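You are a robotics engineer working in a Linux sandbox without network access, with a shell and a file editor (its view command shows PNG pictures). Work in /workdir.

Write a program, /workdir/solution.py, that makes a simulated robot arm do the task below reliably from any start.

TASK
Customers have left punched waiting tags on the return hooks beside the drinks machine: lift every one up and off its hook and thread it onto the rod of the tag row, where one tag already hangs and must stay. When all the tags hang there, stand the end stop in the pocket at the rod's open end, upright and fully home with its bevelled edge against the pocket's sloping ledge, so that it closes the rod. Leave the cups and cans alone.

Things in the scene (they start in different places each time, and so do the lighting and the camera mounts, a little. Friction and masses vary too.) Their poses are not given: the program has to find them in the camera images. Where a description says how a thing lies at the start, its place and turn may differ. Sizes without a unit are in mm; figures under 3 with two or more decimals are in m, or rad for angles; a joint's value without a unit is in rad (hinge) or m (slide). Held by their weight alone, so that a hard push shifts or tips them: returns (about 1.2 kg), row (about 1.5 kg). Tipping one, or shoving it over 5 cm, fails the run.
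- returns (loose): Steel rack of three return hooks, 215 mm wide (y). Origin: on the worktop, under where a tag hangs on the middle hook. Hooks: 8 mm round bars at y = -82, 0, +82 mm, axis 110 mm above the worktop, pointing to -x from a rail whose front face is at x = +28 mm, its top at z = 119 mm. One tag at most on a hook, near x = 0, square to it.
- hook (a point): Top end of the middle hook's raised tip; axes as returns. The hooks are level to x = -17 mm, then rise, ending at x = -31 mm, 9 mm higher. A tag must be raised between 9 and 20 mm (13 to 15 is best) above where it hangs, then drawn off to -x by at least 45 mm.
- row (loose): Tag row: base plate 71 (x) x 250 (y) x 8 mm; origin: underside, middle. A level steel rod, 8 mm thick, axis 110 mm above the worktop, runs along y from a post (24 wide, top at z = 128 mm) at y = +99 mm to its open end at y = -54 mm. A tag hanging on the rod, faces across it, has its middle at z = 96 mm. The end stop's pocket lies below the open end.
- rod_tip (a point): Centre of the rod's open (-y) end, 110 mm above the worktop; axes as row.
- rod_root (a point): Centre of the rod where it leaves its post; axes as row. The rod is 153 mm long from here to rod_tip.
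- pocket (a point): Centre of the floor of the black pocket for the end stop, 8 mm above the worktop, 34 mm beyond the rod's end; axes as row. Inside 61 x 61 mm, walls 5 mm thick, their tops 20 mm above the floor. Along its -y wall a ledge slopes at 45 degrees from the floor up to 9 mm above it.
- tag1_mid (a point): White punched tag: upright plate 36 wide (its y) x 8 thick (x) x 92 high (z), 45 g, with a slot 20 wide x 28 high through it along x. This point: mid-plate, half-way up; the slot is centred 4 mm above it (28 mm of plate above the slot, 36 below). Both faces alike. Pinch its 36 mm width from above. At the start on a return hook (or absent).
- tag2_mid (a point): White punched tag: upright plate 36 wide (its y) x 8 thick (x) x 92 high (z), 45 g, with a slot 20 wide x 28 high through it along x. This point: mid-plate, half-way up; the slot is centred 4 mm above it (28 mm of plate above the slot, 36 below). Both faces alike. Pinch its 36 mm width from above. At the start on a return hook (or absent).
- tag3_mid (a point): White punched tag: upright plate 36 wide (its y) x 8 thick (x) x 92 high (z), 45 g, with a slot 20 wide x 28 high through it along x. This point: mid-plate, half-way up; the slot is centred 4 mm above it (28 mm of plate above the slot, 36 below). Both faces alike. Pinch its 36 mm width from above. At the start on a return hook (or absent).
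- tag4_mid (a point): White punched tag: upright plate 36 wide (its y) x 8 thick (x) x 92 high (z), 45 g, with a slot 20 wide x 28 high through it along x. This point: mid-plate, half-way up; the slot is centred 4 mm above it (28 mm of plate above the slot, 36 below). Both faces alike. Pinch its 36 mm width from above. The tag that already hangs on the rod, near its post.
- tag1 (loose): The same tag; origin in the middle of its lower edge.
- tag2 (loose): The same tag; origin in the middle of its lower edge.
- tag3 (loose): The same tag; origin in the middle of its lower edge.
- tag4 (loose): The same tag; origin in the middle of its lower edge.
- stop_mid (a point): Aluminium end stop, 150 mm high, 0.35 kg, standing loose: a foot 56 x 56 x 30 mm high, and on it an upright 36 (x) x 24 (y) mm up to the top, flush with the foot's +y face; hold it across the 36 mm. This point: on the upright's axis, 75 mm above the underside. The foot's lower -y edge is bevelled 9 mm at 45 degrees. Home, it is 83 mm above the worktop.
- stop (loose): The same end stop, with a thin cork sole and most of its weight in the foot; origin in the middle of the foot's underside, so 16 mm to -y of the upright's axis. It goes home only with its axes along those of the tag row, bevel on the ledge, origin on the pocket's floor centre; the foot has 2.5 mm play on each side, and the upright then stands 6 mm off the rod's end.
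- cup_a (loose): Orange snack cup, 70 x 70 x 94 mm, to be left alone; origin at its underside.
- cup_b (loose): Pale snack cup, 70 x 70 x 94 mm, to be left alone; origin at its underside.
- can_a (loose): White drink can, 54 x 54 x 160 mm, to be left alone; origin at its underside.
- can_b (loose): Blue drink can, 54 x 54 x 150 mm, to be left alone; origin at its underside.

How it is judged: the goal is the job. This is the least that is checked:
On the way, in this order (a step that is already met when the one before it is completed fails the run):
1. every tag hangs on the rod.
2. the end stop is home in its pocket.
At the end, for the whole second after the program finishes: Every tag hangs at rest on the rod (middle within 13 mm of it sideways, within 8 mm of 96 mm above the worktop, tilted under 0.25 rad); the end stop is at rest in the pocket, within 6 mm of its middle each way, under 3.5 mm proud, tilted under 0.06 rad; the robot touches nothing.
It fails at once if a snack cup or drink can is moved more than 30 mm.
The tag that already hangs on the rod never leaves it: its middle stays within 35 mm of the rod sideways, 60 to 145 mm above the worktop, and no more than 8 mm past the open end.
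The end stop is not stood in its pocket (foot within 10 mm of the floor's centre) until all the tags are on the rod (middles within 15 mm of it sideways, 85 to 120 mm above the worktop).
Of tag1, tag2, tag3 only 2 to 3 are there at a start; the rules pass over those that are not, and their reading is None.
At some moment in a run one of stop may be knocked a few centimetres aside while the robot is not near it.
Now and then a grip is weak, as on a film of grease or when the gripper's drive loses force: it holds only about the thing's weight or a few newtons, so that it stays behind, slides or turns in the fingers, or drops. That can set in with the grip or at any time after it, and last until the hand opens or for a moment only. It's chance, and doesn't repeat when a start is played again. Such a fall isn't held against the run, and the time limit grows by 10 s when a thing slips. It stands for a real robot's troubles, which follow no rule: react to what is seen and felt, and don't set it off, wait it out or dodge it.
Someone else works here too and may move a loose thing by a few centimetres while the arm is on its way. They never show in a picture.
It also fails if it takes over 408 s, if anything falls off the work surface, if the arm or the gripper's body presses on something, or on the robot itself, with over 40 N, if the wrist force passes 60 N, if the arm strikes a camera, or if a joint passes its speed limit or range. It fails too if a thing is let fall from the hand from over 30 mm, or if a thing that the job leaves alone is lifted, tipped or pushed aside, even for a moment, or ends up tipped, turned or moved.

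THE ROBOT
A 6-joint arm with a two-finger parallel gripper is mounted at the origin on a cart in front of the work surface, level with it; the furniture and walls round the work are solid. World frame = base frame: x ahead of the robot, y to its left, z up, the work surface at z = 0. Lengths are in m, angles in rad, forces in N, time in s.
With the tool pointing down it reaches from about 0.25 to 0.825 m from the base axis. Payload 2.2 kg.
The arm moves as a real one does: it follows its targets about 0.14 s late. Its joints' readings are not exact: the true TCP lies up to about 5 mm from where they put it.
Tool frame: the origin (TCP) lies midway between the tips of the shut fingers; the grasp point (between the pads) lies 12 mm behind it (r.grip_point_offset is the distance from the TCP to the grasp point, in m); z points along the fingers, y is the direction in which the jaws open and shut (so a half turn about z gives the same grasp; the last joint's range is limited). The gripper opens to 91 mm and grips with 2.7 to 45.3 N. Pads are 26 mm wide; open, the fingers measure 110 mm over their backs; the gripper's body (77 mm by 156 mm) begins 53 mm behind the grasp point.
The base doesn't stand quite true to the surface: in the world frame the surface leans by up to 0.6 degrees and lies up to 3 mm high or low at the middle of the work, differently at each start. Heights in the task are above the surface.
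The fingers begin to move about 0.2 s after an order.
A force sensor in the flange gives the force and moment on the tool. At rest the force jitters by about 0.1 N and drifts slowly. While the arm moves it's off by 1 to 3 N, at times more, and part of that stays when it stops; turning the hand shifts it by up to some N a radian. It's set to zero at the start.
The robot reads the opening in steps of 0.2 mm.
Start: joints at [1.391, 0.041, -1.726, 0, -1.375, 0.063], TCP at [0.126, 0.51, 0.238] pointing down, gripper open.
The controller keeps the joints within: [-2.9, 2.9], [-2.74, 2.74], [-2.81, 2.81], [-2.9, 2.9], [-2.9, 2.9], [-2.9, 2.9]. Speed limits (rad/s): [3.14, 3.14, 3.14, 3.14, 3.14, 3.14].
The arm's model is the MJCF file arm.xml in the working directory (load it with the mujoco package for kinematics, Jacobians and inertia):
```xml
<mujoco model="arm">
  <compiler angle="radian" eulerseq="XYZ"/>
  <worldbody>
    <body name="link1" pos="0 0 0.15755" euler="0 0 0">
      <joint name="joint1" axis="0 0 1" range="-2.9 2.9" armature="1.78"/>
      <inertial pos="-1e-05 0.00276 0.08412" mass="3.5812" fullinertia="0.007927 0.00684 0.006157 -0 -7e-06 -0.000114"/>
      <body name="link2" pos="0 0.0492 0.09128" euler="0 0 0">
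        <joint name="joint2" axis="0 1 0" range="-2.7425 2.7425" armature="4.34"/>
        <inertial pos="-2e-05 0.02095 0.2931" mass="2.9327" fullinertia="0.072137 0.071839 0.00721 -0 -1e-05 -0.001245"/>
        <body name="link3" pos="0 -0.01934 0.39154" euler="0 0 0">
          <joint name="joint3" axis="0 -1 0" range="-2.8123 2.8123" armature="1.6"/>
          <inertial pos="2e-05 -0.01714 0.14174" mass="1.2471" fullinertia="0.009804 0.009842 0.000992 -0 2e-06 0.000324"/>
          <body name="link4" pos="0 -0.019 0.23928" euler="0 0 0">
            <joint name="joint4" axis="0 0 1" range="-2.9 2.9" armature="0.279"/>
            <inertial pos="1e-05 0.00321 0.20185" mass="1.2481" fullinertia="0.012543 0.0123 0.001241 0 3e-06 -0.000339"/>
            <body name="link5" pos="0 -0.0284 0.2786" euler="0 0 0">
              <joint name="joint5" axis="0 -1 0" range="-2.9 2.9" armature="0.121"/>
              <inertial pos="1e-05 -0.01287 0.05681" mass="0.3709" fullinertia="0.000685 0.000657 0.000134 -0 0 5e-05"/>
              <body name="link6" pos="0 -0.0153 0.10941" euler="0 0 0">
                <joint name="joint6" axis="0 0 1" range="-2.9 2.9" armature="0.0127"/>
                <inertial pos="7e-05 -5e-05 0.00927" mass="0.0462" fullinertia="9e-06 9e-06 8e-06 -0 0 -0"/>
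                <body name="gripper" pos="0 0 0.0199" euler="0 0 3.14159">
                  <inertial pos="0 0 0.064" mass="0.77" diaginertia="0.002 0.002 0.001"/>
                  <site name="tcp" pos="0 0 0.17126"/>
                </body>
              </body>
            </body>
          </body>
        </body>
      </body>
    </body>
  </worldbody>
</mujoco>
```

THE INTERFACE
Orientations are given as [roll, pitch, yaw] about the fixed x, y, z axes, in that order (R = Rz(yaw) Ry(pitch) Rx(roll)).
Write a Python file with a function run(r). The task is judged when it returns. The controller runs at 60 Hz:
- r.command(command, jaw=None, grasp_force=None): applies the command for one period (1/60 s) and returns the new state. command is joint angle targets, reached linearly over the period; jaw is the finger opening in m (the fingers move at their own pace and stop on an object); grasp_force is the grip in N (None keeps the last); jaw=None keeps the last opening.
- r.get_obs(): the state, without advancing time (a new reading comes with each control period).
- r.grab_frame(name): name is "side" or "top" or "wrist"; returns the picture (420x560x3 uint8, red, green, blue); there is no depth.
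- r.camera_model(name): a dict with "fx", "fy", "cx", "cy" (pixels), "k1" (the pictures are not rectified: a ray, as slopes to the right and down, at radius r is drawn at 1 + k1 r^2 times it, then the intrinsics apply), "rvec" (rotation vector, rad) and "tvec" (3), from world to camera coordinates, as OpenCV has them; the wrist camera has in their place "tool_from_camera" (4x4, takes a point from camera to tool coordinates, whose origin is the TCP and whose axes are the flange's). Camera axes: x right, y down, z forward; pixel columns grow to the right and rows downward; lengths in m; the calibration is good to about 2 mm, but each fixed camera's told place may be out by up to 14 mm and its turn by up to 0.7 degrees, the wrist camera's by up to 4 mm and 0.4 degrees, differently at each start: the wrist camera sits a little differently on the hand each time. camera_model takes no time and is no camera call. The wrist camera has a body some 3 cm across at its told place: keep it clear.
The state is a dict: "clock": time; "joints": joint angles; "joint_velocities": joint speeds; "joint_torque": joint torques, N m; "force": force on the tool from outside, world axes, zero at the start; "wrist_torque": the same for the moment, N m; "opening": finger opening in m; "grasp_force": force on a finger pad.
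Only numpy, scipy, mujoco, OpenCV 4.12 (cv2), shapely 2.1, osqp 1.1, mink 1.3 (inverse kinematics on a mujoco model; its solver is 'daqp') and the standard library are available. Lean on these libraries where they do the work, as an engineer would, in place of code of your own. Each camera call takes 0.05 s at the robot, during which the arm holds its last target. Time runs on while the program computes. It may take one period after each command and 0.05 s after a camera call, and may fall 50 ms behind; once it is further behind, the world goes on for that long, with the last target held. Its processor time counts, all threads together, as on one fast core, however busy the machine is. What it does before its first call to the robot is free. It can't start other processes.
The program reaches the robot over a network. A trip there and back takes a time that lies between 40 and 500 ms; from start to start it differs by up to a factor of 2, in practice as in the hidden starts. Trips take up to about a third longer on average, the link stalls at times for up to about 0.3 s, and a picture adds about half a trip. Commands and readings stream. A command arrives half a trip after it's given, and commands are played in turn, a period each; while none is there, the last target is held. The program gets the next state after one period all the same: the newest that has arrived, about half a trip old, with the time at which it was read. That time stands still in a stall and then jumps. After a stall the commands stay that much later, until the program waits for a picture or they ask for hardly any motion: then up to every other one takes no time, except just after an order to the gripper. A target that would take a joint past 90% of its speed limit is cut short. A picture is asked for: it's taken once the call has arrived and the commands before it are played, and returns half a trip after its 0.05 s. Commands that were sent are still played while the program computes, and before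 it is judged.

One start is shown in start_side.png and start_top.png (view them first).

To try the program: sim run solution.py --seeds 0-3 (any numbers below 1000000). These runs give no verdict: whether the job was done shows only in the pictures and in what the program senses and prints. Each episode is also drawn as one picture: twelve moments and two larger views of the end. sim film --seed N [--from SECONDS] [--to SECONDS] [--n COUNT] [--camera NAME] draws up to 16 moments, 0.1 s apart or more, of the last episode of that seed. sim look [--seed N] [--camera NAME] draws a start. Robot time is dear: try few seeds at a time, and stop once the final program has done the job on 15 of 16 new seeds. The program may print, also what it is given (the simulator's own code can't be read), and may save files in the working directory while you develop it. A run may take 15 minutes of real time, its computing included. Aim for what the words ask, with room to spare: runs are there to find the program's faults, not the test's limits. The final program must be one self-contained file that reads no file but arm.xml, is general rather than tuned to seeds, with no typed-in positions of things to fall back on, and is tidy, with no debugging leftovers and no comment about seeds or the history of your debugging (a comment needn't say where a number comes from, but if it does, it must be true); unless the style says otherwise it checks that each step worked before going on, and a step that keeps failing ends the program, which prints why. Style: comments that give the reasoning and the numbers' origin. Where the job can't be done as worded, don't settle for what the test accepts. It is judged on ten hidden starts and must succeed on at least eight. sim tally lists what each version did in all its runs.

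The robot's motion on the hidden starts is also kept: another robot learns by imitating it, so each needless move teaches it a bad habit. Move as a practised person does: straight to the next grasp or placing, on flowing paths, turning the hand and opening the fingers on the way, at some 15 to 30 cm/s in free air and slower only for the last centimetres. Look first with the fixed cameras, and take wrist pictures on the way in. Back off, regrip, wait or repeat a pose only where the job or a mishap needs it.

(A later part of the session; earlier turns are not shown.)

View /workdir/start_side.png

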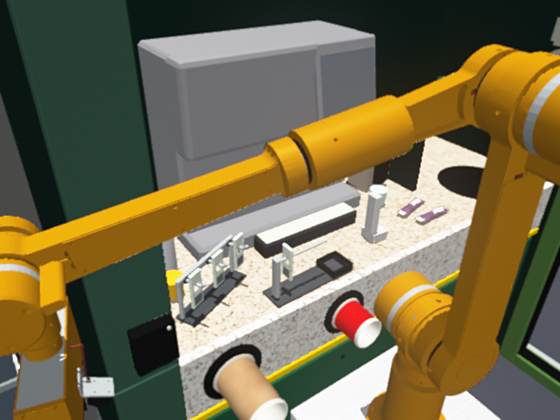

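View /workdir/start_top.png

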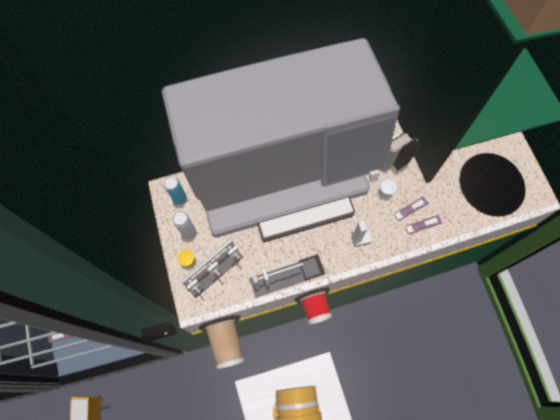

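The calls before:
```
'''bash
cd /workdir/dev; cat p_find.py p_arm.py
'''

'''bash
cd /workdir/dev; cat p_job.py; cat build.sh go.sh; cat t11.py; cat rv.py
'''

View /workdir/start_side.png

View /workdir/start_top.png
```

```text
# ---------------------------------------------------------------------------------------------
# Finding the things
# ---------------------------------------------------------------------------------------------

# The room, measured in the pictures: the worktop's front edge, the foot of the drinks machine,
# and the wall on the left, which ends in a corner at the worktop's front edge.
FRONT_X, BACK_X, WALL_Y = 0.367, 0.63, 0.29

BAR_Z, BAR_RADIUS = 0.110, 0.004  # of the hooks and of the rod
Fit = namedtuple("Fit", "pose support")

# How far a standing thing may be from a coarse find, along and about its axes. The lean allows
# for the worktop's 0.6 degrees and the camera's 0.4.
STANDING = (0.01, 0.01, 0.004, 0.008, 0.008, 0.1)
JUST_SEEN = (0.002, 0.002, 0.001, 0.003, 0.003, 0.005)  # from the look before, a hand's breadth away


def settle(view, thing, sigma, others=(), reach=6):
    """Refine one thing's pose and say how well it then fits."""
    T = view.refine([thing], thing.pose, sigma, others, reach) @ thing.pose
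    return Fit(T, view.support(Thing(thing.shape, T), others)[0])


def calibrate_wrist(picture, model, opening):
    """Where the wrist camera truly sits on the hand, from where it sees the two black pads."""
    told = np.array(model["tool_from_camera"])
    view = View(picture, model, told)
    moves = grid(*[either_side(0.006, 0.0015)] * 3)
    scores = sum(view.scan(pad, moves, 2) for pad in fingers(np.eye(4), opening, PAD))
    rough = pose(moves[scores.argmax()])
    hand = view.refine(fingers(rough, opening, PAD), rough @ told, [0.003] * 3 + [0.004] * 3) @ rough
    if min(view.support(pad)[0] for pad in fingers(hand, opening, PAD)) < 0.5:
        raise Failure("the wrist camera does not see the finger pads where they should be")
    return inv(hand) @ told


def scan_worktop(view, shape, yaws, step, samples):
    """Coarse matches over the reachable worktop: scores[yaw, x, y] and the x and y values."""
    xs = np.arange(FRONT_X + 0.01, BACK_X, step)
    ys = np.arange(-0.65, WALL_Y - 0.03, step)
    strips = []
    for part in np.array_split(ys, 3):  # the outline changes too much to keep over a wider strip
        middle = np.array([xs.mean(), part.mean(), 0])
        moves = grid(xs, part, [0]) - middle
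        strips.append([view.scan(Thing(shape, pose(middle, (0, 0, yaw))), moves, 1.5, (), samples)
                       .reshape(len(xs), -1) for yaw in yaws])
    return np.concatenate(strips, axis=2), xs, ys


def best_places(scores, yaws, xs, ys, count):
    """The poses at the highest scores, no two within 40 mm."""
    flat, places = scores.max(0), []
    for _ in range(count):
        i, j = np.unravel_index(flat.argmax(), flat.shape)
        places.append(pose((xs[i], ys[j], 0), (0, 0, yaws[scores[:, i, j].argmax()])))
        flat[np.hypot(xs[:, None] - xs[i], ys - ys[j]) < 0.04] = -1
    return places


def find_fixtures(top):
    """The rack and the row in the top picture. They are alike, so they are chosen as a pair."""
    yaws, on_worktop = either_side(0.72, 0.12), (0.01, 0.01, 1e-4, 1e-4, 1e-4, 0.1)
    fits = []
    for shape in (RACK, ROW):
        scores, xs, ys = scan_worktop(top, shape, yaws, 0.008, 50)
        fits.append([settle(top, Thing(shape, T), on_worktop, reach=3)
                     for T in best_places(scores, yaws, xs, ys, 3)])
    pairs = [(a, b) for a, b in product(*fits) if distance(a.pose, b.pose) > 0.1]
    return max(pairs, key=lambda pair: pair[0].support + pair[1].support)


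def find_stop(top, side, fixtures):
    """The stop's pose: the top picture gives place and turn, the side one tells it from a cup."""
    yaws = np.arange(12) * np.pi / 6
    scores, xs, ys = scan_worktop(top, STOP, yaws, 0.006, 30)
    # The two cameras' errors may add up to some 30 mm, or five steps either way.
    scores += maximum_filter(scan_worktop(side, STOP, yaws, 0.006, 30)[0], (1, 11, 11))
    spots = grid(xs, ys, [0])
    for T in fixtures:
        taken = (np.abs(apply(inv(T), spots))[:, :2] < (0.05, 0.13)).all(1)
        scores[:, taken.reshape(len(xs), -1)] = 0
    rough = best_places(scores, yaws, xs, ys, 1)[0]
    return settle(top, Thing(STOP, rough), (0.01, 0.01, 1e-4, 1e-4, 1e-4, 0.3), reach=3)


def find_standing(view, thing, others, span, turn, turn_step):
    """A standing thing in a wrist picture, within span and turn of where it was thought to be."""
    moves = grid(either_side(span, 0.004), either_side(span, 0.004), [0])
    rough = []
    for angle in either_side(turn, turn_step):
        T = thing.pose @ about_z(angle)
        scores = view.scan(Thing(thing.shape, T), moves, 3, others)
        rough.append((scores.max(), pose(moves[scores.argmax()]) @ T))
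    rough.sort(key=lambda entry: -entry[0])
    return max((settle(view, Thing(thing.shape, T), STANDING, others, reach=9)
                for _, T in rough[:3]), key=lambda fit: fit.support)


def hanging(bar_frame, tilt=0.0):
    """A tag at rest on a bar that runs along x.

    One that hangs off centre tilts until its centre of mass, 18.5 mm under the top of the slot,
    is below the bar; the slot leaves it 6 mm either way.
    """
    aside = np.clip(-0.0185 * np.tan(tilt), -0.006, 0.006)
    return bar_frame @ about_x(tilt) @ shift(0, aside, BAR_RADIUS)


def find_hanging(view, bar_frame, others, span):
    """A tag that hangs on a bar, within span along it of the frame's origin."""
    moves = either_side(span, 0.002)[:, None] * bar_frame[:3, 0]
    rough = []
    for tilt in either_side(0.33, 0.055):
        T = hanging(bar_frame, tilt)
        scores = view.scan(Thing(TAG, T), moves, 2, others)
        rough.append((scores.max(), pose(moves[scores.argmax()]) @ T))
    T = max(rough, key=lambda entry: entry[0])[1]
    return settle(view, Thing(TAG, T), (0.004, 0.002, 0.001, 0.03, 0.015, 0.04), others)


def find_held(view, tool, thing, others):
    """The thing in the fingers, which may have slid between the pads or turned about their axis."""
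    pivot = tool @ shift(z=-0.02)  # the middle of the pads

    def fit(T, slack=1.0):
        sigma = slack * np.array((0.004, 0.001, 0.004, 0.005, 0.04, 0.02))
        T = view.refine([Thing(thing.shape, T)], pivot, sigma, others) @ T
        return Fit(T, view.support(Thing(thing.shape, T), others)[0])

    # Without a slip it is where it was to a millimetre or two, which is more than the picture
    # can tell of its depth. Another pose is believed only if it fits clearly better.
    best = fit(thing.pose, 0.15)
    if best.support < 0.8:
        moves = grid(either_side(0.012, 0.002), [0], np.arange(-0.016, 0.04, 0.002)) @ tool[:3, :3].T
        rough = []
        for angle in either_side(0.7, 0.07):
            T = pivot @ about_y(angle) @ inv(pivot) @ thing.pose
            scores = view.scan(Thing(thing.shape, T), moves, 3, others)
            rough.append((scores.max(), pose(moves[scores.argmax()]) @ T))
        rough.sort(key=lambda entry: -entry[0])
        slipped = max(map(fit, [thing.pose, *(T for _, T in rough[:4])]), key=lambda f: f.support)
        if slipped.support > best.support + 0.15:
            return slipped
    return best


# ---------------------------------------------------------------------------------------------
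# Paths and clearance
# ---------------------------------------------------------------------------------------------

RATE = 60
DOWN = about_x(np.pi)  # tool pointing down, its x axis (the camera's side) along the world's
FAST, BRISK, GENTLE, SLOW = 0.27, 0.2, 0.12, 0.05  # m/s, from free air to the last centimetre
TURN_RATE = 1.7  # rad/s: the base's turn may add to the hand's, and the joints' limit is 3.14
ROOMY = 0.008  # clearance wanted: the 5 mm by which the TCP may be off, and 3 for the survey

# A point on a path, the speed at which it is approached, and the seconds over which the corner
# there is rounded. The path passes a corner at about 0.1 * blend * (change of velocity).
Via = namedtuple("Via", "pose speed blend", defaults=(FAST, 0.5))

# The fixed furniture, in mm, triangulated from wrist pictures.
WORKTOP = box((1000 * FRONT_X, 900), (-1100, 300), (-300, 0), DARK)
FURNITURE = [
    box((1000 * FRONT_X, 900), (1000 * WALL_Y, 900), (-300, 900), DARK),  # wall
    box((607, 900), (-715, -695), (0, 900), DARK),  # partition on the right
    box((563, 640), (-395, -62), (0, 56), DARK),  # drip tray
    box((630, 900), (-475, 105), (0, 60), DARK),  # the machine's plinth
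    box((645, 900), (-475, 105), (290, 520), DARK),  # its overhang
    Box(pose((0.647, -0.372, 0.387), (0, 0.15, 0)), np.array([30, 104, 118]) * MM, 0, DARK),  # panel
    box((581, 605), (-447, -414), (247, 290), DARK),  # the lever under the panel
]

# The hand in tool axes, in mm: body, the bracket on its back, camera, neck. The task gives the
# overall 77 x 156 and where the body begins; the rest is from side pictures.
HAND = [
    box((-22, 22), (-78, 78), (-150, -64), DARK),
    box((-57, -22), (-25, 25), (-105, -58), DARK),
    box((58, 96), (-14, 24), (-171, -133), DARK),
    box((-25, 25), (-25, 25), (-270, -150), DARK),
]


def to_coordinates(T):
    """Position, yaw and lean of a tool pose.

    The last joint cannot pass a half turn, so the yaw is counted from the arm's own bearing.
    """
    axis = np.array([T[1, 2], -T[0, 2], 0])
    lean = unit(axis) * np.arccos(np.clip(-T[2, 2], -1, 1))
    bearing = np.arctan2(T[1, 3], T[0, 3])
    yaw = bearing + yaw_of(about_z(-bearing) @ pose(turn=-lean) @ T)
    return np.array([*T[:3, 3], yaw, *lean[:2]])


def to_pose(c):
    return pose(c[:3], (c[4], c[5], 0)) @ about_z(c[3]) @ DOWN


def between(A, B, share):
    return to_pose((1 - share) * to_coordinates(A) + share * to_coordinates(B))


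def blended_path(start, vias, rate=RATE):
    """Tool poses at the given rate: straight legs whose changes of velocity are all eased."""
    points = np.array([to_coordinates(T) for T in (start, *(via.pose for via in vias))])
    legs = np.diff(points, axis=0)
    durations = np.max([np.linalg.norm(legs[:, :3], axis=1) / [via.speed for via in vias],
                        np.linalg.norm(legs[:, 3:] * (1, 2, 2), axis=1) / TURN_RATE,
                        np.full(len(legs), 0.02)], axis=0)
    changes = np.diff(legs / durations[:, None], axis=0, prepend=0, append=0)
    # Starting and stopping take longer the faster the leg: about 1 m/s^2 at the peak.
    first, last = (np.clip(np.linalg.norm(changes[i] * (1, 1, 1, 0.15, 0.2, 0.2)) / 0.6, 0.2, 0.5)
                   for i in (0, -1))
    blends = np.array([first, *(via.blend for via in vias[:-1]), last])
    corners = np.r_[0, np.cumsum(durations)]
    times = np.arange((corners - blends / 2).min(), (corners + blends / 2).max() + 1 / rate, 1 / rate)
    u = (times[1:, None] - corners) / blends + 0.5
    eased = np.clip(u, 0, 1)
    ramps = blends * (eased ** 3 - eased ** 4 / 2 + np.maximum(u - 1, 0))
    return [to_pose(c) for c in points[0] + ramps @ changes]


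def quaternion(T):
    quat = np.zeros(4)
    mujoco.mju_mat2Quat(quat, T[:3, :3].flatten())
    return quat


class Kinematics:
    """The arm's MuJoCo model, with the hand, the furniture and the things added for clearance."""

    def __init__(self):
        spec = mujoco.MjSpec.from_file("arm.xml")
        arm_part, finger_part = 1, 2  # contact bits

        def add(body, boxes, **contact):
            for b in boxes:
                body.add_geom(type=mujoco.mjtGeom.mjGEOM_BOX, pos=b.frame[:3, 3], size=b.half,
                              quat=quaternion(b.frame), margin=ROOMY, mass=0, **contact)

        def add_link(name, end, radius, **contact):
            spec.body(name).add_geom(type=mujoco.mjtGeom.mjGEOM_CAPSULE, fromto=[0, 0, 0, *end],
                                     size=[radius, 0, 0], margin=ROOMY, **contact)

        moving, standing = dict(contype=arm_part, conaffinity=0), dict(contype=0, conaffinity=3)
        tool = spec.body("gripper").add_body(pos=spec.site("tcp").pos)
        add(tool, HAND, **moving)
        for name in ("left", "right"):
            add(tool.add_body(name=name), [box((-13.5, 13.5), (-5, 5), (-64, 0), DARK)],
                contype=finger_part, conaffinity=0)
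        add_link("link4", spec.body("link5").pos, 0.05, **moving)
        add_link("link5", (0, -0.02, 0), 0.05, **moving)
        add_link("link1", (0, 0, 0.09), 0.09, **standing)
        add_link("link2", (0, 0.02, 0.25), 0.06, **standing)
        add(spec.worldbody, FURNITURE, **standing)
        add(spec.worldbody, [WORKTOP], contype=0, conaffinity=arm_part)  # fingers may come close
        self.slots = [RACK, ROW, STOP] + [TAG] * 4
        for shape in self.slots:
            add(spec.worldbody.add_body(mocap=True), shape.boxes, **standing)
        self.model = spec.compile()
        self.data = mujoco.MjData(self.model)
        self.is_thing = self.model.body_mocapid[self.model.geom_bodyid] >= 0

    def forward(self, q):
        self.data.qpos[:] = q
        mujoco.mj_kinematics(self.model, self.data)
        T = np.eye(4)
        T[:3, :3], T[:3, 3] = self.data.site_xmat[0].reshape(3, 3), self.data.site_xpos[0]
        return T

    def inverse(self, T, q=None):
        """Joints for a tool pose, by Newton steps from q or else from the elbow-up posture.

        None if the pose is out of reach or takes a joint to the end of its range.
        """
        if q is None:
            bearing = np.arctan2(T[1, 3], T[0, 3])
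            q = np.array([bearing, 0.1, -1.9, 0, -1.2, bearing - to_coordinates(T)[3]])
        J = np.zeros((6, 6))
        for _ in range(20):
            now = self.forward(q)
            error = np.concatenate([T[:3, 3] - now[:3, 3],
                                    cv2.Rodrigues(T[:3, :3] @ now[:3, :3].T)[0].ravel()])
            mujoco.mj_comPos(self.model, self.data)
            mujoco.mj_jacSite(self.model, self.data, J[:3], J[3:], 0)
            step = np.linalg.solve(J, error)
            size = np.abs(step).max()
            q = q + step * min(1, 0.5 / (size + 1e-9))
            if size < 0.003:  # what remains after such a step is of the order of its square
                return q if (np.abs(q) < self.model.jnt_range[:, 1] - 0.04).all() else None
        return None

    def clearance(self, poses, opening, things, q=None):
        """The least gap, up to ROOMY, between arm and surroundings over a run of tool poses."""
        for name, side in (("left", 1), ("right", -1)):
            self.model.body(name).pos[1] = side * (opening / 2 + 0.005)
        self.data.mocap_pos[:] = (0, 0, -5)
        free = list(self.slots)
        for shape, T in things:
            slot = free.index(shape)
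            free[slot] = None
            self.data.mocap_pos[slot], self.data.mocap_quat[slot] = T[:3, 3], quaternion(T)
        least = ROOMY
        for T in poses:
            q = self.inverse(T, q)
            if q is None:
                return -1.0
            self.forward(q)
            mujoco.mj_collision(self.model, self.data)
            if self.data.ncon:
                # The things are measured from the hand itself, so they need 4 mm less allowance.
                contacts = self.data.contact
                least = min(least, (contacts.dist + 0.004 * self.is_thing[contacts.geom].any(1)).min())
        return least


def roomiest(options, clearance, what):
    """The first option with all the clearance wanted, or else the one that has most."""
    best, most = None, 0.001
    for option in options:
        gap = clearance(option)
        if gap >= ROOMY:
            return option
        if gap > most:
            best, most = option, gap + 0.001  # a later option must gain a millimetre to win
    if best is None:
        raise NoRoom(f"no room to {what}")
    return best


# ---------------------------------------------------------------------------------------------
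# Driving the arm
# ---------------------------------------------------------------------------------------------

# A joint that reverses sticks until its servo has built up the torque to beat friction, which
# bends a short move by up to 4 mm. Fitted to the joints' responses: friction as the servo error
# that balances it (rad, of which 85% is used), and the time in which the integrator takes over.
FRICTION = 0.85 * np.array([2.6, 4.8, 6.5, 5.2, 5.0, 1.6]) * 1e-3
INTEGRAL_TIME = 0.23


class Arm:
    def __init__(self, r, kinematics):
        self.r, self.kinematics = r, kinematics
        self.state = r.get_obs()
        self.target = np.array(self.state["joints"])
        self.jaw = self.state["opening"]
        self.held = None  # the thing in the fingers, its pose in tool axes
        self.trail = deque([self.target], maxlen=3 * RATE)
        self.heading = np.zeros(6)  # which way each joint last turned, -1 to 1
        self.integrated = np.zeros(6)  # how much of that the servo's integrator has taken up

    @property
    def tool(self):
        """Where the tool was last sent."""
        return self.kinematics.forward(self.target)

    def step(self, q, jaw=None, force=None):
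        """Send one target, with a fading nudge for each joint that has reversed."""
        self.heading = np.clip(self.heading + (q - self.target) / 2e-4, -1, 1)
        self.integrated += (self.heading - self.integrated) / (INTEGRAL_TIME * RATE)
        nudge = FRICTION * (self.heading - self.integrated)
        self.state = self.r.command(q + nudge, jaw=jaw, grasp_force=force)
        self.target = q
        self.trail.append(q)
        if jaw is not None:
            self.jaw = jaw or WIDTH

    def move(self, *vias, jaw=None, grip=None, guard=None):
        """Follow a path. The fingers go to jaw on the way, and shut with grip N as it ends.

        With guard, a change of force of that many N raises Bump. Losing what is held raises Dropped.
        """
        targets = [self.target]
        for T in blended_path(self.tool, vias):
            targets.append(self.kinematics.inverse(T, targets[-1]))
            if targets[-1] is None:
                raise NoRoom("a path leaves the arm's reach")
        targets = np.array(targets)
        haste = np.abs(np.diff(targets, axis=0)).max() * RATE / 2.5  # 80% of the speed limit
        targets = resample(targets, np.linspace(0, len(targets) - 1, int(len(targets) * max(1, haste))))[1:]

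        rest, forces, clock = np.array(self.state["force"]), deque(maxlen=7), self.state["clock"]
        jaw_at = 0 if grip else min(20, len(targets) - 1)  # after a release: once clear of the thing
        for i, q in enumerate(targets):
            # The fingers start 0.2 s after an order, so the order goes out before the path ends.
            if grip and i == max(0, len(targets) - 8):
                self.step(q, 0.0, grip)
            else:
                self.step(q, jaw if i == jaw_at else None)
            if self.state["clock"] > clock:
                clock = self.state["clock"]
                forces.append(self.state["force"] - rest)
            # A median, because a stall of the link jerks the arm and rings the sensor briefly.
            if guard and len(forces) == 7 and np.linalg.norm(np.median(forces, axis=0)) > guard:
                self.back_off()
                raise Bump("the hand met something in its way")
            if self.held and self.state["opening"] < 0.02:
                for q in resample(targets[i:], np.cumsum(np.linspace(1, 0, 15))):  # slow to a halt
                    self.step(q)
                self.check_held()

    def close_while_moving(self, goal, seconds, force):
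        """Shut the fingers to the usual width in step with a short straight move, then grip."""
        start, opening = self.tool, self.jaw
        for share in np.linspace(0, 1, round(seconds * RATE)):
            self.step(self.kinematics.inverse(between(start, goal, share), self.target),
                      opening + share * (WIDTH - opening), force)
        self.step(self.target, 0.0)

    def check_held(self):
        if self.held and self.state["opening"] < 0.02:
            self.held = None
            raise Dropped("the fingers lost what they held")

    def back_off(self):
        """Retrace the path to 10 mm short of where the arm was when the force was read."""
        trail = [self.kinematics.forward(q) for q in reversed(self.trail)]
        touched = self.kinematics.forward(self.state["joints"])
        gaps = np.array([np.linalg.norm((T - touched)[:3, 3]) for T in trail])
        gaps[:gaps.argmin()] = 0
        clear = np.flatnonzero(gaps > 0.01)
        self.move(Via(trail[clear[0] if len(clear) else -1], GENTLE))

    def wait(self, seconds, until=lambda state: False):
        for _ in range(round(seconds * RATE)):
            if until(self.state):
                return True
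            self.step(self.target)
        return False

    def has_gripped(self):
        """Wait for the closing fingers and say whether they stopped on a tag's or the stop's width."""
        self.wait(2, lambda s: s["opening"] < WIDTH - 0.004
                  or (s["opening"] < WIDTH + 0.002 and s["grasp_force"] > 0.1))
        return abs(self.state["opening"] - WIDTH) < 0.004

    def release(self, jaw):
        self.held = None
        opening = self.state["opening"]
        self.step(self.target, jaw)
        if not self.wait(3, lambda s: s["opening"] > min(opening + 0.001, jaw - 0.002)):
            raise Failure("the fingers do not open")

    def picture(self):
        """A wrist picture with the tool's pose, once the arm has caught up with its target."""
        self.wait(0.25)  # the arm lags like two stages of 0.07 s: this leaves about half a mm
        self.integrated = self.heading.copy()  # a nudge must not stand while the target is held
        self.step(self.target)
        picture = self.r.grab_frame("wrist")
        self.state = self.r.get_obs()
        self.check_held()
        return picture, self.kinematics.forward(self.state["joints"])


def resample(targets, positions):
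    index = np.arange(len(targets))
    return np.column_stack([np.interp(positions, index, column) for column in targets.T])
```

```text
# ---------------------------------------------------------------------------------------------
# The job
# ---------------------------------------------------------------------------------------------

TAG_JAW, STOP_JAW = 0.058, 0.066  # 11 and 15 mm to spare on each side
TAG_FORCE, STOP_FORCE = 15, 25  # N: ample for 45 g and 350 g, and they slip before the wrist's 60 N
GUARD = 7  # N: twice the force sensor's error on the move
TRAVEL_Z = 0.19  # fingertips 3 cm over the highest thing, the stop in its pocket
CARRY_Z = 0.158  # underside of what is carried: 16 mm over the tops of the hanging tags
POCKET = shift(0, -0.088, 0.008)  # in the row's frame: 34 mm beyond the rod's end at y = -54 mm
ENTRY_Y = -0.078  # a tag comes down here, its face 20 mm short of the rod's end
# Tags go 23 mm apart, so the fingers miss the one before. The first leaves the camera, 92 mm
# ahead of the fingers, over the row's own plate and so off the wall; the last is 22 mm from the end.
FIRST_Y, PITCH_Y, LAST_Y = 0.018, 0.023, -0.032
SLOT_MIDDLE = 0.014  # below the top of the slot
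ASKEW = 0.17  # a tag tilted more than this is hung again; 0.25 no longer counts as hanging
TRIES = 4

# A way of picking something up: the pose to look from, the vias down to the grasp, the fingers'
# opening, the thing's pose in tool axes once gripped, and the vias that take it away.
Pick = namedtuple("Pick", "hover approach jaw held away closed_at", defaults=(None,))


def backed(tool, by):
    """The tool drawn back along its fingers."""
    return tool @ shift(z=-by)


def lowest(thing):
    """Height of the lowest corner of a thing."""
    shape, T = thing
    frames = T @ shape.frames
    return (frames[:, 2, 3] - (np.abs(frames[:, 2, :3]) * shape.halves).sum(1)).min()


def show(T):
    return np.array2string(np.r_[T[:3, 3], cv2.Rodrigues(T[:3, :3])[0].ravel()] * 1000, precision=1, suppress_small=True)


class Job:
    def __init__(self, r):
        self.kinematics = Kinematics()
        self.arm = Arm(r, self.kinematics)
        self.r = r
        top, side = self.fixed_views()
        self.wrist = r.camera_model("wrist")
        self.mount = calibrate_wrist(r.grab_frame("wrist"), self.wrist, self.arm.state["opening"])

        rack, row = find_fixtures(top)
        stop = find_stop(top, side, (rack.pose, row.pose))
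        for name, fit in (("rack", rack), ("row", row), ("end stop", stop)):
            if fit.support < 0.35:
                raise Failure(f"the top camera does not show the {name}")
        self.rack, self.row, self.stop = rack.pose, row.pose, stop.pose
        self.top_error = None  # how far the top camera misplaces things, once that is known

        # At most one hook is empty. The least convincing one waits for the wrist camera's word.
        moves = grid(either_side(0.009, 0.003), either_side(0.003, 0.003), [0])
        scores = {hook: top.scan(Thing(TAG, hanging(self.hook_frame(hook))), moves, 1,
                                 [Thing(RACK, self.rack)]).max() for hook in HOOKS}
        self.waiting = {hook: hanging(inv(self.rack) @ self.hook_frame(hook))
                        for hook in sorted(scores, key=scores.get)[1:]}  # in the rack's frame
        # In the row's frame. The tag near the post is placed properly by the first look.
        self.hung = [hanging(inv(self.row) @ self.rod_frame(0.072))]

        # The vias that lead out of where the hand now is: at first, round the wall's corner.
        corner = pose((FRONT_X - 0.11, WALL_Y - 0.11, TRAVEL_Z + 0.03), (0, 0, 0.4)) @ DOWN
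        self.way_out = [Via(corner, FAST, 1.2)]

    def log(self, *a):
        print("%.1f" % self.arm.state["clock"], *a)

    # --- Where things are -------------------------------------------------------------------

    def hook_frame(self, hook, x=0.0):
        return self.rack @ shift(x, hook * MM, BAR_Z)

    def rod_frame(self, y):
        """On the rod's axis, x towards the post."""
        return self.row @ shift(0, y, BAR_Z) @ about_z(np.pi / 2)

    def rack_things(self, without=None):
        return [Thing(RACK, self.rack), *(Thing(TAG, self.rack @ T)
                                          for hook, T in self.waiting.items() if hook != without)]

    def row_things(self):
        return [Thing(ROW, self.row), *(Thing(TAG, self.row @ T) for T in self.hung)]

    # --- Looking ----------------------------------------------------------------------------

    def fixed_views(self):
        return [fixed_view(self.r.grab_frame(name), self.r.camera_model(name))
                for name in ("top", "side")]

    def look(self, near=()):
        """A wrist view and what the hand hides in it. Also measures how the held thing sits."""
        arm = self.arm
        picture, tool = arm.picture()
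        view = View(picture, self.wrist, tool @ self.mount, last_row=350)  # the body fills the rest
        hand = fingers(tool, arm.state["opening"])
        if arm.held:
            fit = find_held(view, tool, Thing(arm.held.shape, tool @ arm.held.pose), [*hand, *near])
            self.log("  held", show(inv(arm.held.pose) @ inv(tool) @ fit.pose), round(fit.support, 2), round(arm.state["grasp_force"], 1), round(arm.state["opening"], 4), np.round(arm.state["force"], 1))
            if fit.support > 0.4:
                arm.held = Thing(arm.held.shape, inv(tool) @ fit.pose)
            hand.append(Thing(arm.held.shape, tool @ arm.held.pose))
        return view, hand

    def sight(self, view, name, thing, others, close_up=False):
        """The pose of the rack or the row, which somebody may have moved by some centimetres.

        A close-up follows a look of a moment before and shows less, so it only adjusts that one.
        """
        near = settle(view, thing, JUST_SEEN if close_up else STANDING, others)
        if near.support > (0.5 if close_up else 0.7):
            self.log(name, show(near.pose), round(near.support, 2))
            return near.pose
        rough = Thing(thing.shape, level(thing.pose))
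        fit = max(near, find_standing(view, rough, others, 0.08, 0.4, 0.08), key=lambda f: f.support)
        self.log(name, "searched", show(fit.pose), round(fit.support, 2), round(near.support, 2))
        if fit.support < 0.4:
            raise Mishap(f"the wrist camera does not show the {name}")
        return fit.pose

    def see_rack(self, view, hand):
        """Update the rack's pose and which of the hooks in view hold a tag."""
        before = self.rack
        self.rack = self.sight(view, "rack", Thing(RACK, before), hand + self.rack_things()[1:])
        if self.top_error is None:
            self.top_error = pose(self.rack[:3, 3] - before[:3, 3])
            self.row, self.stop = self.top_error @ self.row, self.top_error @ self.stop
        others = [*hand, Thing(RACK, self.rack)]
        for hook in HOOKS:
            frame = self.hook_frame(hook)
            if abs((inv(frame) @ view.camera)[1, 3]) < 0.14:  # this hook or the next to it
                fit = find_hanging(view, frame, others, 0.02)
                self.log("  hook", hook, show(inv(hanging(frame)) @ fit.pose), round(fit.support, 2))
                self.waiting.pop(hook, None)
                if fit.support > 0.42:
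                    self.waiting[hook] = inv(self.rack) @ fit.pose

    def see_row(self, view, hand, close_up=False):
        self.row = self.sight(view, "row", Thing(ROW, self.row), hand + self.row_things()[1:], close_up)

    def see_hung(self, view, hand):
        """Update the hanging tags that are in view; returns the fit of each."""
        fits = []
        for i, T in enumerate(self.hung):
            others = self.row_things()
            del others[i + 1]
            fits.append(find_hanging(view, self.rod_frame(T[1, 3]), hand + others, 0.01))
            self.log("  hung", i, show(inv(hanging(self.rod_frame(0))) @ fits[-1].pose), round(fits[-1].support, 2))
            if fits[-1].support > 0.5:
                self.hung[i] = inv(self.row) @ fits[-1].pose
        return fits

    # --- Getting about ----------------------------------------------------------------------

    def gap(self, poses, opening=WIDTH, things=()):
        return self.kinematics.clearance(poses, opening, things)

    def travel(self, goal, jaw=None):
        """Leave by the way out and go to the goal in one sweep, bowed if the room asks for it."""
        arm, way_out = self.arm, self.way_out
        start = way_out[-1].pose if way_out else arm.tool

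        def bowed(by):
            middle = [between(start, goal, share) for share in (0.2, 0.8) if by]
            # Back from the machine, and on the left also from the wall.
            return [*way_out, *(Via(shift(-by * (T[1, 3] < 0.1), -by * (T[1, 3] > 0.1)) @ T, FAST, 0.7)
                                for T in middle), Via(goal)]

        vias = roomiest(map(bowed, (0, 0.025, 0.05, 0.09)),
                        lambda vias: self.kinematics.clearance(
                            blended_path(arm.tool, vias, 12), jaw or arm.jaw, (), arm.target),
                        "travel")
        if len(vias) > len(way_out) + 1:
            self.log("bowed")
        self.way_out = []
        arm.move(*vias, jaw=jaw)

    def rise(self, by):
        """The way out for an open hand: back along the fingers, then up to travelling height."""
        clear = backed(self.arm.tool, by)
        self.way_out = [Via(clear, BRISK, 0.3), Via(at_height(clear, max(TRAVEL_Z, clear[2, 3])), BRISK, 0.4)]

    def pick(self, pick, shape, force):
        """Go down to a grasp and close on it. Leaves the way out set, with or without the thing."""
        arm = self.arm
        try:
            if pick.closed_at is None:
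                arm.move(*pick.approach, jaw=pick.jaw, grip=force, guard=GUARD)
            else:
                arm.move(*pick.approach, jaw=pick.jaw, guard=GUARD)
                arm.close_while_moving(pick.closed_at, 0.7, force)
            if not arm.has_gripped():
                raise Mishap("the fingers closed on nothing")
        except Mishap:
            arm.release(pick.jaw)
            self.way_out = [Via(pick.approach[0].pose, GENTLE, 0.3)]
            raise
        arm.held = Thing(shape, pick.held)
        self.way_out = pick.away

    # --- Tags -------------------------------------------------------------------------------

    def plan_unhooking(self, hook):
        """How to take a tag off its hook: from straight above, unless the hand must lean.

        Next to the wall the hand's 156 mm body has no room, so it comes in rolled about the hook,
        and the tag turns with the closing fingers. Under the machine's panel it leans back.
        """
        tag = self.rack @ self.waiting[hook]
        x, y = (inv(self.hook_frame(hook)) @ tag)[:2, 3]

        def option(roll, lean):
            depth = 0.008 if roll < 0.25 else -0.007  # of the fingertips, below the top of the slot
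            grip = about_y(-lean) @ shift(z=-depth) @ DOWN
            grasp = self.hook_frame(hook, x) @ about_x(roll) @ shift(0, y, BAR_RADIUS) @ grip
            # The slot is centred half-way up the hook's 9 mm rise: a lift of 14.5 mm.
            lifted, drawn = (self.hook_frame(hook, along) @ shift(z=0.0045) @ about_x(roll)
                             @ shift(z=SLOT_MIDDLE) @ grip for along in (x, min(x, 0) - 0.048))
            up = shift(0, -0.08 * roll, CARRY_Z - lowest(Thing(TAG, drawn @ inv(grip)))) @ drawn
            # The top corner, 18 mm aside of the hook and 32 over it, climbs along the pad as the
            # tag turns. It would wedge instead of sliding, so the hand starts low and climbs with it.
            wide, high = (apply(about_x(-roll), (0, 0.018, 0.032)))[1:]
            climb = 1.25 * (0.032 - high)
            return Pick(backed(grasp, depth + 0.08),
                        [Via(backed(grasp, depth + 0.042), BRISK, 0.3), Via(backed(grasp, -climb), GENTLE)],
                        2 * wide + 0.012 if roll > 0.25 else TAG_JAW, inv(grip),
                        [Via(lifted, SLOW, 0.25), Via(drawn, GENTLE, 0.25), Via(up, BRISK, 0.45)],
                        grasp if roll else None)

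        things = self.rack_things(without=hook)
        angles = sorted(product(np.arange(8) / 10, (0, 0.15, 0.3, -0.15)), key=lambda a: np.abs(a).sum())
        return roomiest((option(*a) for a in angles), lambda p: self.pick_gap(p, things), "unhook a tag")

    def pick_gap(self, pick, things):
        return min(self.gap([pick.hover, *(via.pose for via in pick.approach)], pick.jaw, things),
                   self.gap([via.pose for via in pick.away], WIDTH, things))

    def unhook(self, hook):
        """Take the tag from a hook, if the look from above bears out that it is there."""
        plan = self.plan_unhooking(hook)
        self.travel(plan.hover, plan.jaw)
        self.see_rack(*self.look())
        if hook in self.waiting:
            plan = self.plan_unhooking(hook)
            self.log("grasp", show(plan.approach[-1].pose @ DOWN))
            self.pick(plan, TAG, TAG_FORCE)
            del self.waiting[hook]

    def plan_threading(self, y):
        """The pose to look from, over the rod's end, and the vias from there along the rod to y.

        If the machine's panel is in the way the hand leans back from it, the tag turned about the rod.
        """
        grip = inv(self.arm.held.pose)

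        def option(roll):
            entry, end = (self.rod_frame(along) @ about_x(turn) @ shift(z=SLOT_MIDDLE)
                          for along, turn in ((ENTRY_Y, roll), (y, 0)))
            over = shift(-0.1 * abs(roll), 0, CARRY_Z - lowest(Thing(TAG, entry))) @ entry
            return over @ grip, [Via(entry @ grip, BRISK, 0.35), Via(end @ grip, GENTLE, 0.3)]

        def gap(option):
            over, (entry, end) = option
            return self.gap([over, between(over, entry.pose, 0.6), entry.pose, end.pose], WIDTH,
                            [Thing(ROW, self.row), *self.rack_things()])

        return roomiest(map(option, (0, -0.1, -0.2, -0.3)), gap, "thread a tag")

    def thread(self):
        """Carry the held tag to the rod, slide it on and hang it."""
        arm = self.arm
        y = np.clip(min(T[1, 3] for T in self.hung) - PITCH_Y, LAST_Y, FIRST_Y)
        self.travel(self.plan_threading(y)[0])
        view, hand = self.look()
        self.see_row(view, hand)
        self.see_hung(view, hand)
        entry, end = self.plan_threading(y)[1]
        arm.move(entry, end, Via(self.letting_go(y), SLOW), guard=GUARD)
        self.hang(y)

    def letting_go(self, y):
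        """The tool's pose for hanging the held tag: 1.5 mm high, the doubt in the height."""
        return shift(z=0.0015) @ hanging(self.rod_frame(y)) @ inv(self.arm.held.pose)

    def hang(self, y):
        """Check that the rod is through the held tag, then centre the tag and set it down.

        A tag let go 2 mm off centre can swing, slide into a corner of its slot and stay askew.
        """
        arm = self.arm
        view, hand = self.look(self.row_things())
        self.see_row(view, hand, close_up=True)
        rod = inv(hand[-1].pose) @ self.rod_frame(y)
        self.log("  rod in tag", show(rod), show(inv(arm.tool) @ self.kinematics.forward(arm.state["joints"])))
        aside, down = (rod[:3, 3] - rod[:3, 0] * rod[0, 3] / rod[0, 0])[1:]
        if not (abs(aside) < 0.009 and -0.027 < down < 0.002):
            raise Mishap("the rod is not through the tag's slot")
        # Judged where the hand is heading: it may still be creeping the last half millimetre.
        error = (inv(self.rod_frame(y)) @ arm.tool @ arm.held.pose)[1:3, 3] - (0, BAR_RADIUS)
        self.log("  error", error * 1000)
        if abs(error[0]) > 0.001 or error[1] > 0.004:
            arm.move(Via(self.letting_go(y), SLOW))
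            arm.wait(0.15)
        self.hung.append(hanging(inv(self.row) @ self.rod_frame(y)))
        arm.release(WIDTH + 0.01)  # a narrow gap, so that the fingers check any swing
        self.rise(0.045)

    def check_row(self):
        self.arm.move(*self.way_out)
        self.way_out = []
        view, hand = self.look()
        self.see_row(view, hand)
        self.see_hung(view, hand)

    # --- The end stop -----------------------------------------------------------------------

    def plan_stop(self):
        """How to take hold of the stop so that the same grip also suits the pocket."""
        home = self.row @ POCKET
        things = [*self.rack_things(), Thing(ROW, self.row)]

        def option(tip, lean, side):
            grip = shift(0, 0.016, 0.12) @ about_z(side * np.pi / 2) @ about_y(lean) @ shift(z=-0.015) @ DOWN
            # Only if nothing else has room: the closing fingers tip it onto an edge of its foot.
            edge = shift(x=0.028 * np.sign(tip))
            grasp = self.stop @ edge @ about_y(tip) @ inv(edge) @ grip
            up = shift(z=CARRY_Z - 0.015 - self.stop[2, 3]) @ grasp
            return Pick(backed(grasp, 0.095), [Via(backed(grasp, 0.06), BRISK, 0.3), Via(grasp, GENTLE)],
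                        0.088 if tip else STOP_JAW, inv(grip), [Via(up, BRISK, 0.5)])

        def effort(angles):
            tip, lean, side = angles
            plan = option(0, 0, side)
            here, there, end = (to_coordinates(T)[3] for T in (self.arm.tool, plan.hover, home @ inv(plan.held)))
            return abs(there - here) + abs(end - there) + 10 * abs(lean) + 80 * abs(tip) + 20 * (side > 0 and lean > 0)

        def gap(plan):
            placed = home @ inv(plan.held)
            return min(self.pick_gap(plan, things),
                       self.gap([shift(z=0.03) @ placed, placed], STOP_JAW, self.row_things()))

        angles = sorted(product((0, 0.12, -0.12), (0, 0.2, -0.2, 0.4, -0.4), (1, -1)), key=effort)
        return roomiest((option(*a) for a in angles), gap, "pick up the end stop")

    def take_stop(self):
        plan = self.plan_stop()
        self.travel(plan.hover, plan.jaw)
        view, hand = self.look()
        rough = Thing(STOP, level(self.stop))
        fit = find_standing(view, rough, hand, 0.07, 0.45, 0.15)
        if fit.support < 0.65:
            fit = find_standing(view, rough, hand, 0.1, np.pi, 0.15)
        self.log("stop", show(self.stop), show(fit.pose), round(fit.support, 2))
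        if fit.support < 0.5:
            raise Mishap("the wrist camera does not show the end stop")
        self.stop = fit.pose
        plan = self.plan_stop()
        self.log("grasp", show(plan.approach[-1].pose @ DOWN))
        self.pick(plan, STOP, STOP_FORCE)

    def seat_stop(self):
        """Carry the held stop to the pocket, line it up just over the rim and lower it home."""
        arm = self.arm

        def over_pocket(x=0.0, y=0.0, z=0.0):
            return self.row @ POCKET @ shift(x, y, z) @ inv(arm.held.pose)

        # From the open end's side the stop itself would hide the row, so the look is from beside it.
        inward = np.sign(FRONT_X + 0.1 - self.row[0, 3])
        from_post = inv(arm.held.pose)[1, 0] > 0
        offsets = (0, -0.02, -0.04, -0.06) if from_post else (0.055 * inward, -0.055, -0.08)
        self.travel(roomiest((over_pocket(x, -0.03, CARRY_Z - 0.023) for x in offsets),
                             lambda T: self.gap([T]), "bring the end stop to the row"))
        self.see_row(*self.look())
        # It passes the rod's end 20 mm off and stops 8 mm over the rim, which is 20 mm high.
        arm.move(Via(over_pocket(0, -0.014, 0.09), BRISK, 0.4), Via(over_pocket(0, -0.001, 0.028), GENTLE), guard=GUARD)
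        view, hand = self.look(self.row_things())
        self.see_row(view, hand, close_up=True)
        self.log("  stop in pocket", show(inv(self.row @ POCKET) @ hand[-1].pose))
        arm.move(Via(over_pocket(z=0.024), 0.03, 0.2), Via(over_pocket(z=0.001), 0.04), guard=GUARD + 2)
        view, hand = self.look(self.row_things())
        self.see_row(view, hand, close_up=True)
        self.log("  stop in pocket", show(inv(self.row @ POCKET) @ hand[-1].pose))
        arm.release(STOP_JAW)
        arm.move(Via(backed(arm.tool, 0.07), BRISK))

    def run(self):
        while self.waiting:
            self.unhook(min(self.waiting))
            if self.arm.held:
                self.thread()
        self.check_row()
        self.take_stop()
        self.seat_stop()
        self.log("done")


def run(r):
    try:
        Job(r).run()
    except Failure as why:
        print("Stopped:", why)
#!/bin/bash
cd /workdir/dev; cat p_head.py p_shapes.py p_vision.py p_find.py p_arm.py p_job.py > ../solution.py
(cat ../solution.py; cat <<'P'


_run = run
def run(r):
    import pickle, time, traceback
    class Rec:
        def __init__(s): s.log=[]; s.pics=[]; s.grip_point_offset=r.grip_point_offset
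        def get_obs(s): return r.get_obs()
        def camera_model(s,n): return r.camera_model(n)
        def command(s,q,jaw=None,grasp_force=None):
            o=r.command(q,jaw=jaw,grasp_force=grasp_force); s.log.append((q,jaw,o)); return o
        def grab_frame(s,n):
            im=r.grab_frame(n); s.pics.append((n,im,r.camera_model(n),r.get_obs(),len(s.log))); return im
    rec=Rec(); fits=[]; sup=View.support; ini=View.__init__
    def init(v,*a,**k): ini(v,*a,**k); v.idx=[i for i,p in enumerate(rec.pics) if p[1] is a[0]][0]
    names={id(x):n for n,x in globals().items() if isinstance(x,Shape)}
    def support(v,t,others=()):
        x=sup(v,t,others); fits.append((v.idx,v.camera,names[id(t.shape)],t.pose,[(names[id(o.shape)],o.pose) for o in others],x)); return x
    View.__init__=init; View.support=support
    try: _run(rec)
    except Exception: print(traceback.format_exc())
    key='%.5f'%r.camera_model('side')['tvec'][0]; name='/workdir/data/r_%s_%d.pkl'%(key,time.time()%1e6)
    print('REC',name); pickle.dump((rec.log,rec.pics,fits),open(name,'wb'))
P
) > rec.py
#!/bin/bash
cd /workdir; dev/build.sh; sim run dev/rec.py --seeds $1 > data/last.txt; cat data/last.txt >> data/all.txt
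awk '/^seed [0-9]+:/{s=$2; sub(":","",s)} /REC/{system("ln -sf " $2 " /workdir/data/run" s ".pkl")}' data/last.txt; grep -v REC data/last.txt
from rv0 import *
# planning only, over the surveyed layouts
R=np.load('../data/layouts.npy'); K=Kinematics()
class Fake: pass
for row in R:
    j=Job.__new__(Job); j.kinematics=K; j.arm=Fake(); P=lambda a:pose((a[0]/1000,a[1]/1000,0.003),(0,0,a[2]/1000))
    j.rack,j.row,j.stop=P(row[1:4]),P(row[5:8]),P(row[9:12]); j.waiting={h:hanging(inv(j.rack)@j.hook_frame(h)) for h in HOOKS}; j.hung=[hanging(inv(j.row)@j.rod_frame(.072))]; out=[]; t=time.time()
    try:
        for h,y in zip(HOOKS,(.018,-.005,-.028)):
            p=j.plan_unhooking(h); g=j.pick_gap(p,j.rack_things(h)); del j.waiting[h]; j.arm.held=Thing(TAG,p.held); c=to_coordinates(p.hover)
            over,(e,f)=j.plan_threading(y); c2=to_coordinates(over); j.hung.append(hanging(inv(j.row)@j.rod_frame(y)))
            if abs(c[4:]).max()>.01 or abs(c2[4:]).max()>.01 or g<ROOMY: out.append('h%d lean %s gap %.0f thread %s'%(h,c[4:],g*1000,c2[4:]))
        j.arm.tool=f.pose; p=j.plan_stop(); c=to_coordinates(p.hover); out.append('stop yaw %.2f lean %s gap %.0f %s'%(c[3],c[4:],1000*j.pick_gap(p,[]),'A' if inv(p.held)[1,0]>0 else 'B'))
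    except Failure as e: out.append('FAIL %s'%e)
    print(int(row[0]),'%.2f'%(time.time()-t),' | '.join(out))
from viz import *
import solution as S
from rv0 import Kinematics
A=Kinematics()
def load(s): return pickle.load(open('/workdir/data/run%s.pkl'%s,'rb'))
def plot(series,name,h=220,w=1600):
    rows=[]
    for lab,tt,Y in series:
        Y=np.asarray(Y,float).reshape(len(tt),-1); im=np.full((h,w,3),255,np.uint8); lo,hi=Y.min(),Y.max()+1e-9
        for s in range(int(tt[0]),int(tt[-1])+1):
            x=int((s-tt[0])/(tt[-1]-tt[0])*(w-1)); cv2.line(im,(x,0),(x,h),(225,225,225)); cv2.putText(im,str(s),(x,h-3),0,.35,(0,0,0))
        for k in range(Y.shape[1]):
            P=np.c_[(tt-tt[0])/(tt[-1]-tt[0])*(w-1),(hi-Y[:,k])/(hi-lo)*(h-30)+15].astype(np.int32); cv2.polylines(im,[P],False,[(220,0,0),(0,160,0),(0,0,220),(0,0,0),(200,0,200),(0,170,170)][k],1,cv2.LINE_AA)
        cv2.putText(im,'%s [%.3f, %.3f]'%(lab,lo,hi),(5,12),0,.5,(0,0,0)); rows.append(im)
    save(name,np.vstack(rows))
def trace(s,name,t0=0,t1=1e9):
    log=[l for l in load(s)[0] if t0<=l[2]['clock']<=t1]; g=lambda k:np.array([l[2][k] for l in log]); t=g('clock'); P=np.array([A.forward(q)[:3,3] for q in g('joints')])
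    sp=np.linalg.norm(np.diff(P,axis=0,prepend=P[:1]),axis=1)/np.maximum(np.diff(t,prepend=t[0]),1/60)
    plot([('xyz',t,P),('speed',t,sp),('force',t,g('force')),('torque',t,g('wrist_torque')),('open',t,g('opening')),('gf',t,g('grasp_force'))],name)
def sheet(s,name,idx=None,sc=1,cols=3):
    log,pics,fits=load(s); ims=[]
    for i,p in enumerate(pics):
        if (idx is None and (p[0]!='wrist' or i<3)) or (idx is not None and i not in idx): continue
        fs=[f for f in fits if f[0]==i]; o=cv2.resize((255*(p[1]/255.)**.75).astype(np.uint8),None,fx=sc,fy=sc,interpolation=cv2.INTER_CUBIC); keep=[]
        for f in sorted(fs,key=lambda f:-f[5][0]):
            if f[5][0]>.33 and not any(k[2]==f[2] and (f[2]!='TAG' or np.linalg.norm((k[3]-f[3])[:3,3])<.02) for k in keep): keep.append(f)
        for f in keep:
            v=View(p[1],p[2],f[1]); ol=v.outline(Thing(getattr(S,f[2]),f[3]),[Thing(getattr(S,a),b) for a,b in f[4]])
            for q in ol.pixels: cv2.circle(o,tuple(np.round(((q+.5)*sc-.5)*4).astype(int)),int(2+sc),{'TAG':(0,60,255),'STOP':(255,0,255)}.get(f[2],(255,0,0)),-1,cv2.LINE_AA,2)
        cv2.putText(o,'%d t=%.1f '%(i,p[3]['clock'])+' '.join('%s %.2f'%(f[2],f[5][0]) for f in keep),(4,o.shape[0]-8),0,.45,(255,255,255)); ims.append(o)
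    while len(ims)%cols: ims.append(ims[0]*0)
    save(name,np.vstack([np.hstack(ims[i:i+cols]) for i in range(0,len(ims),cols)]))
```

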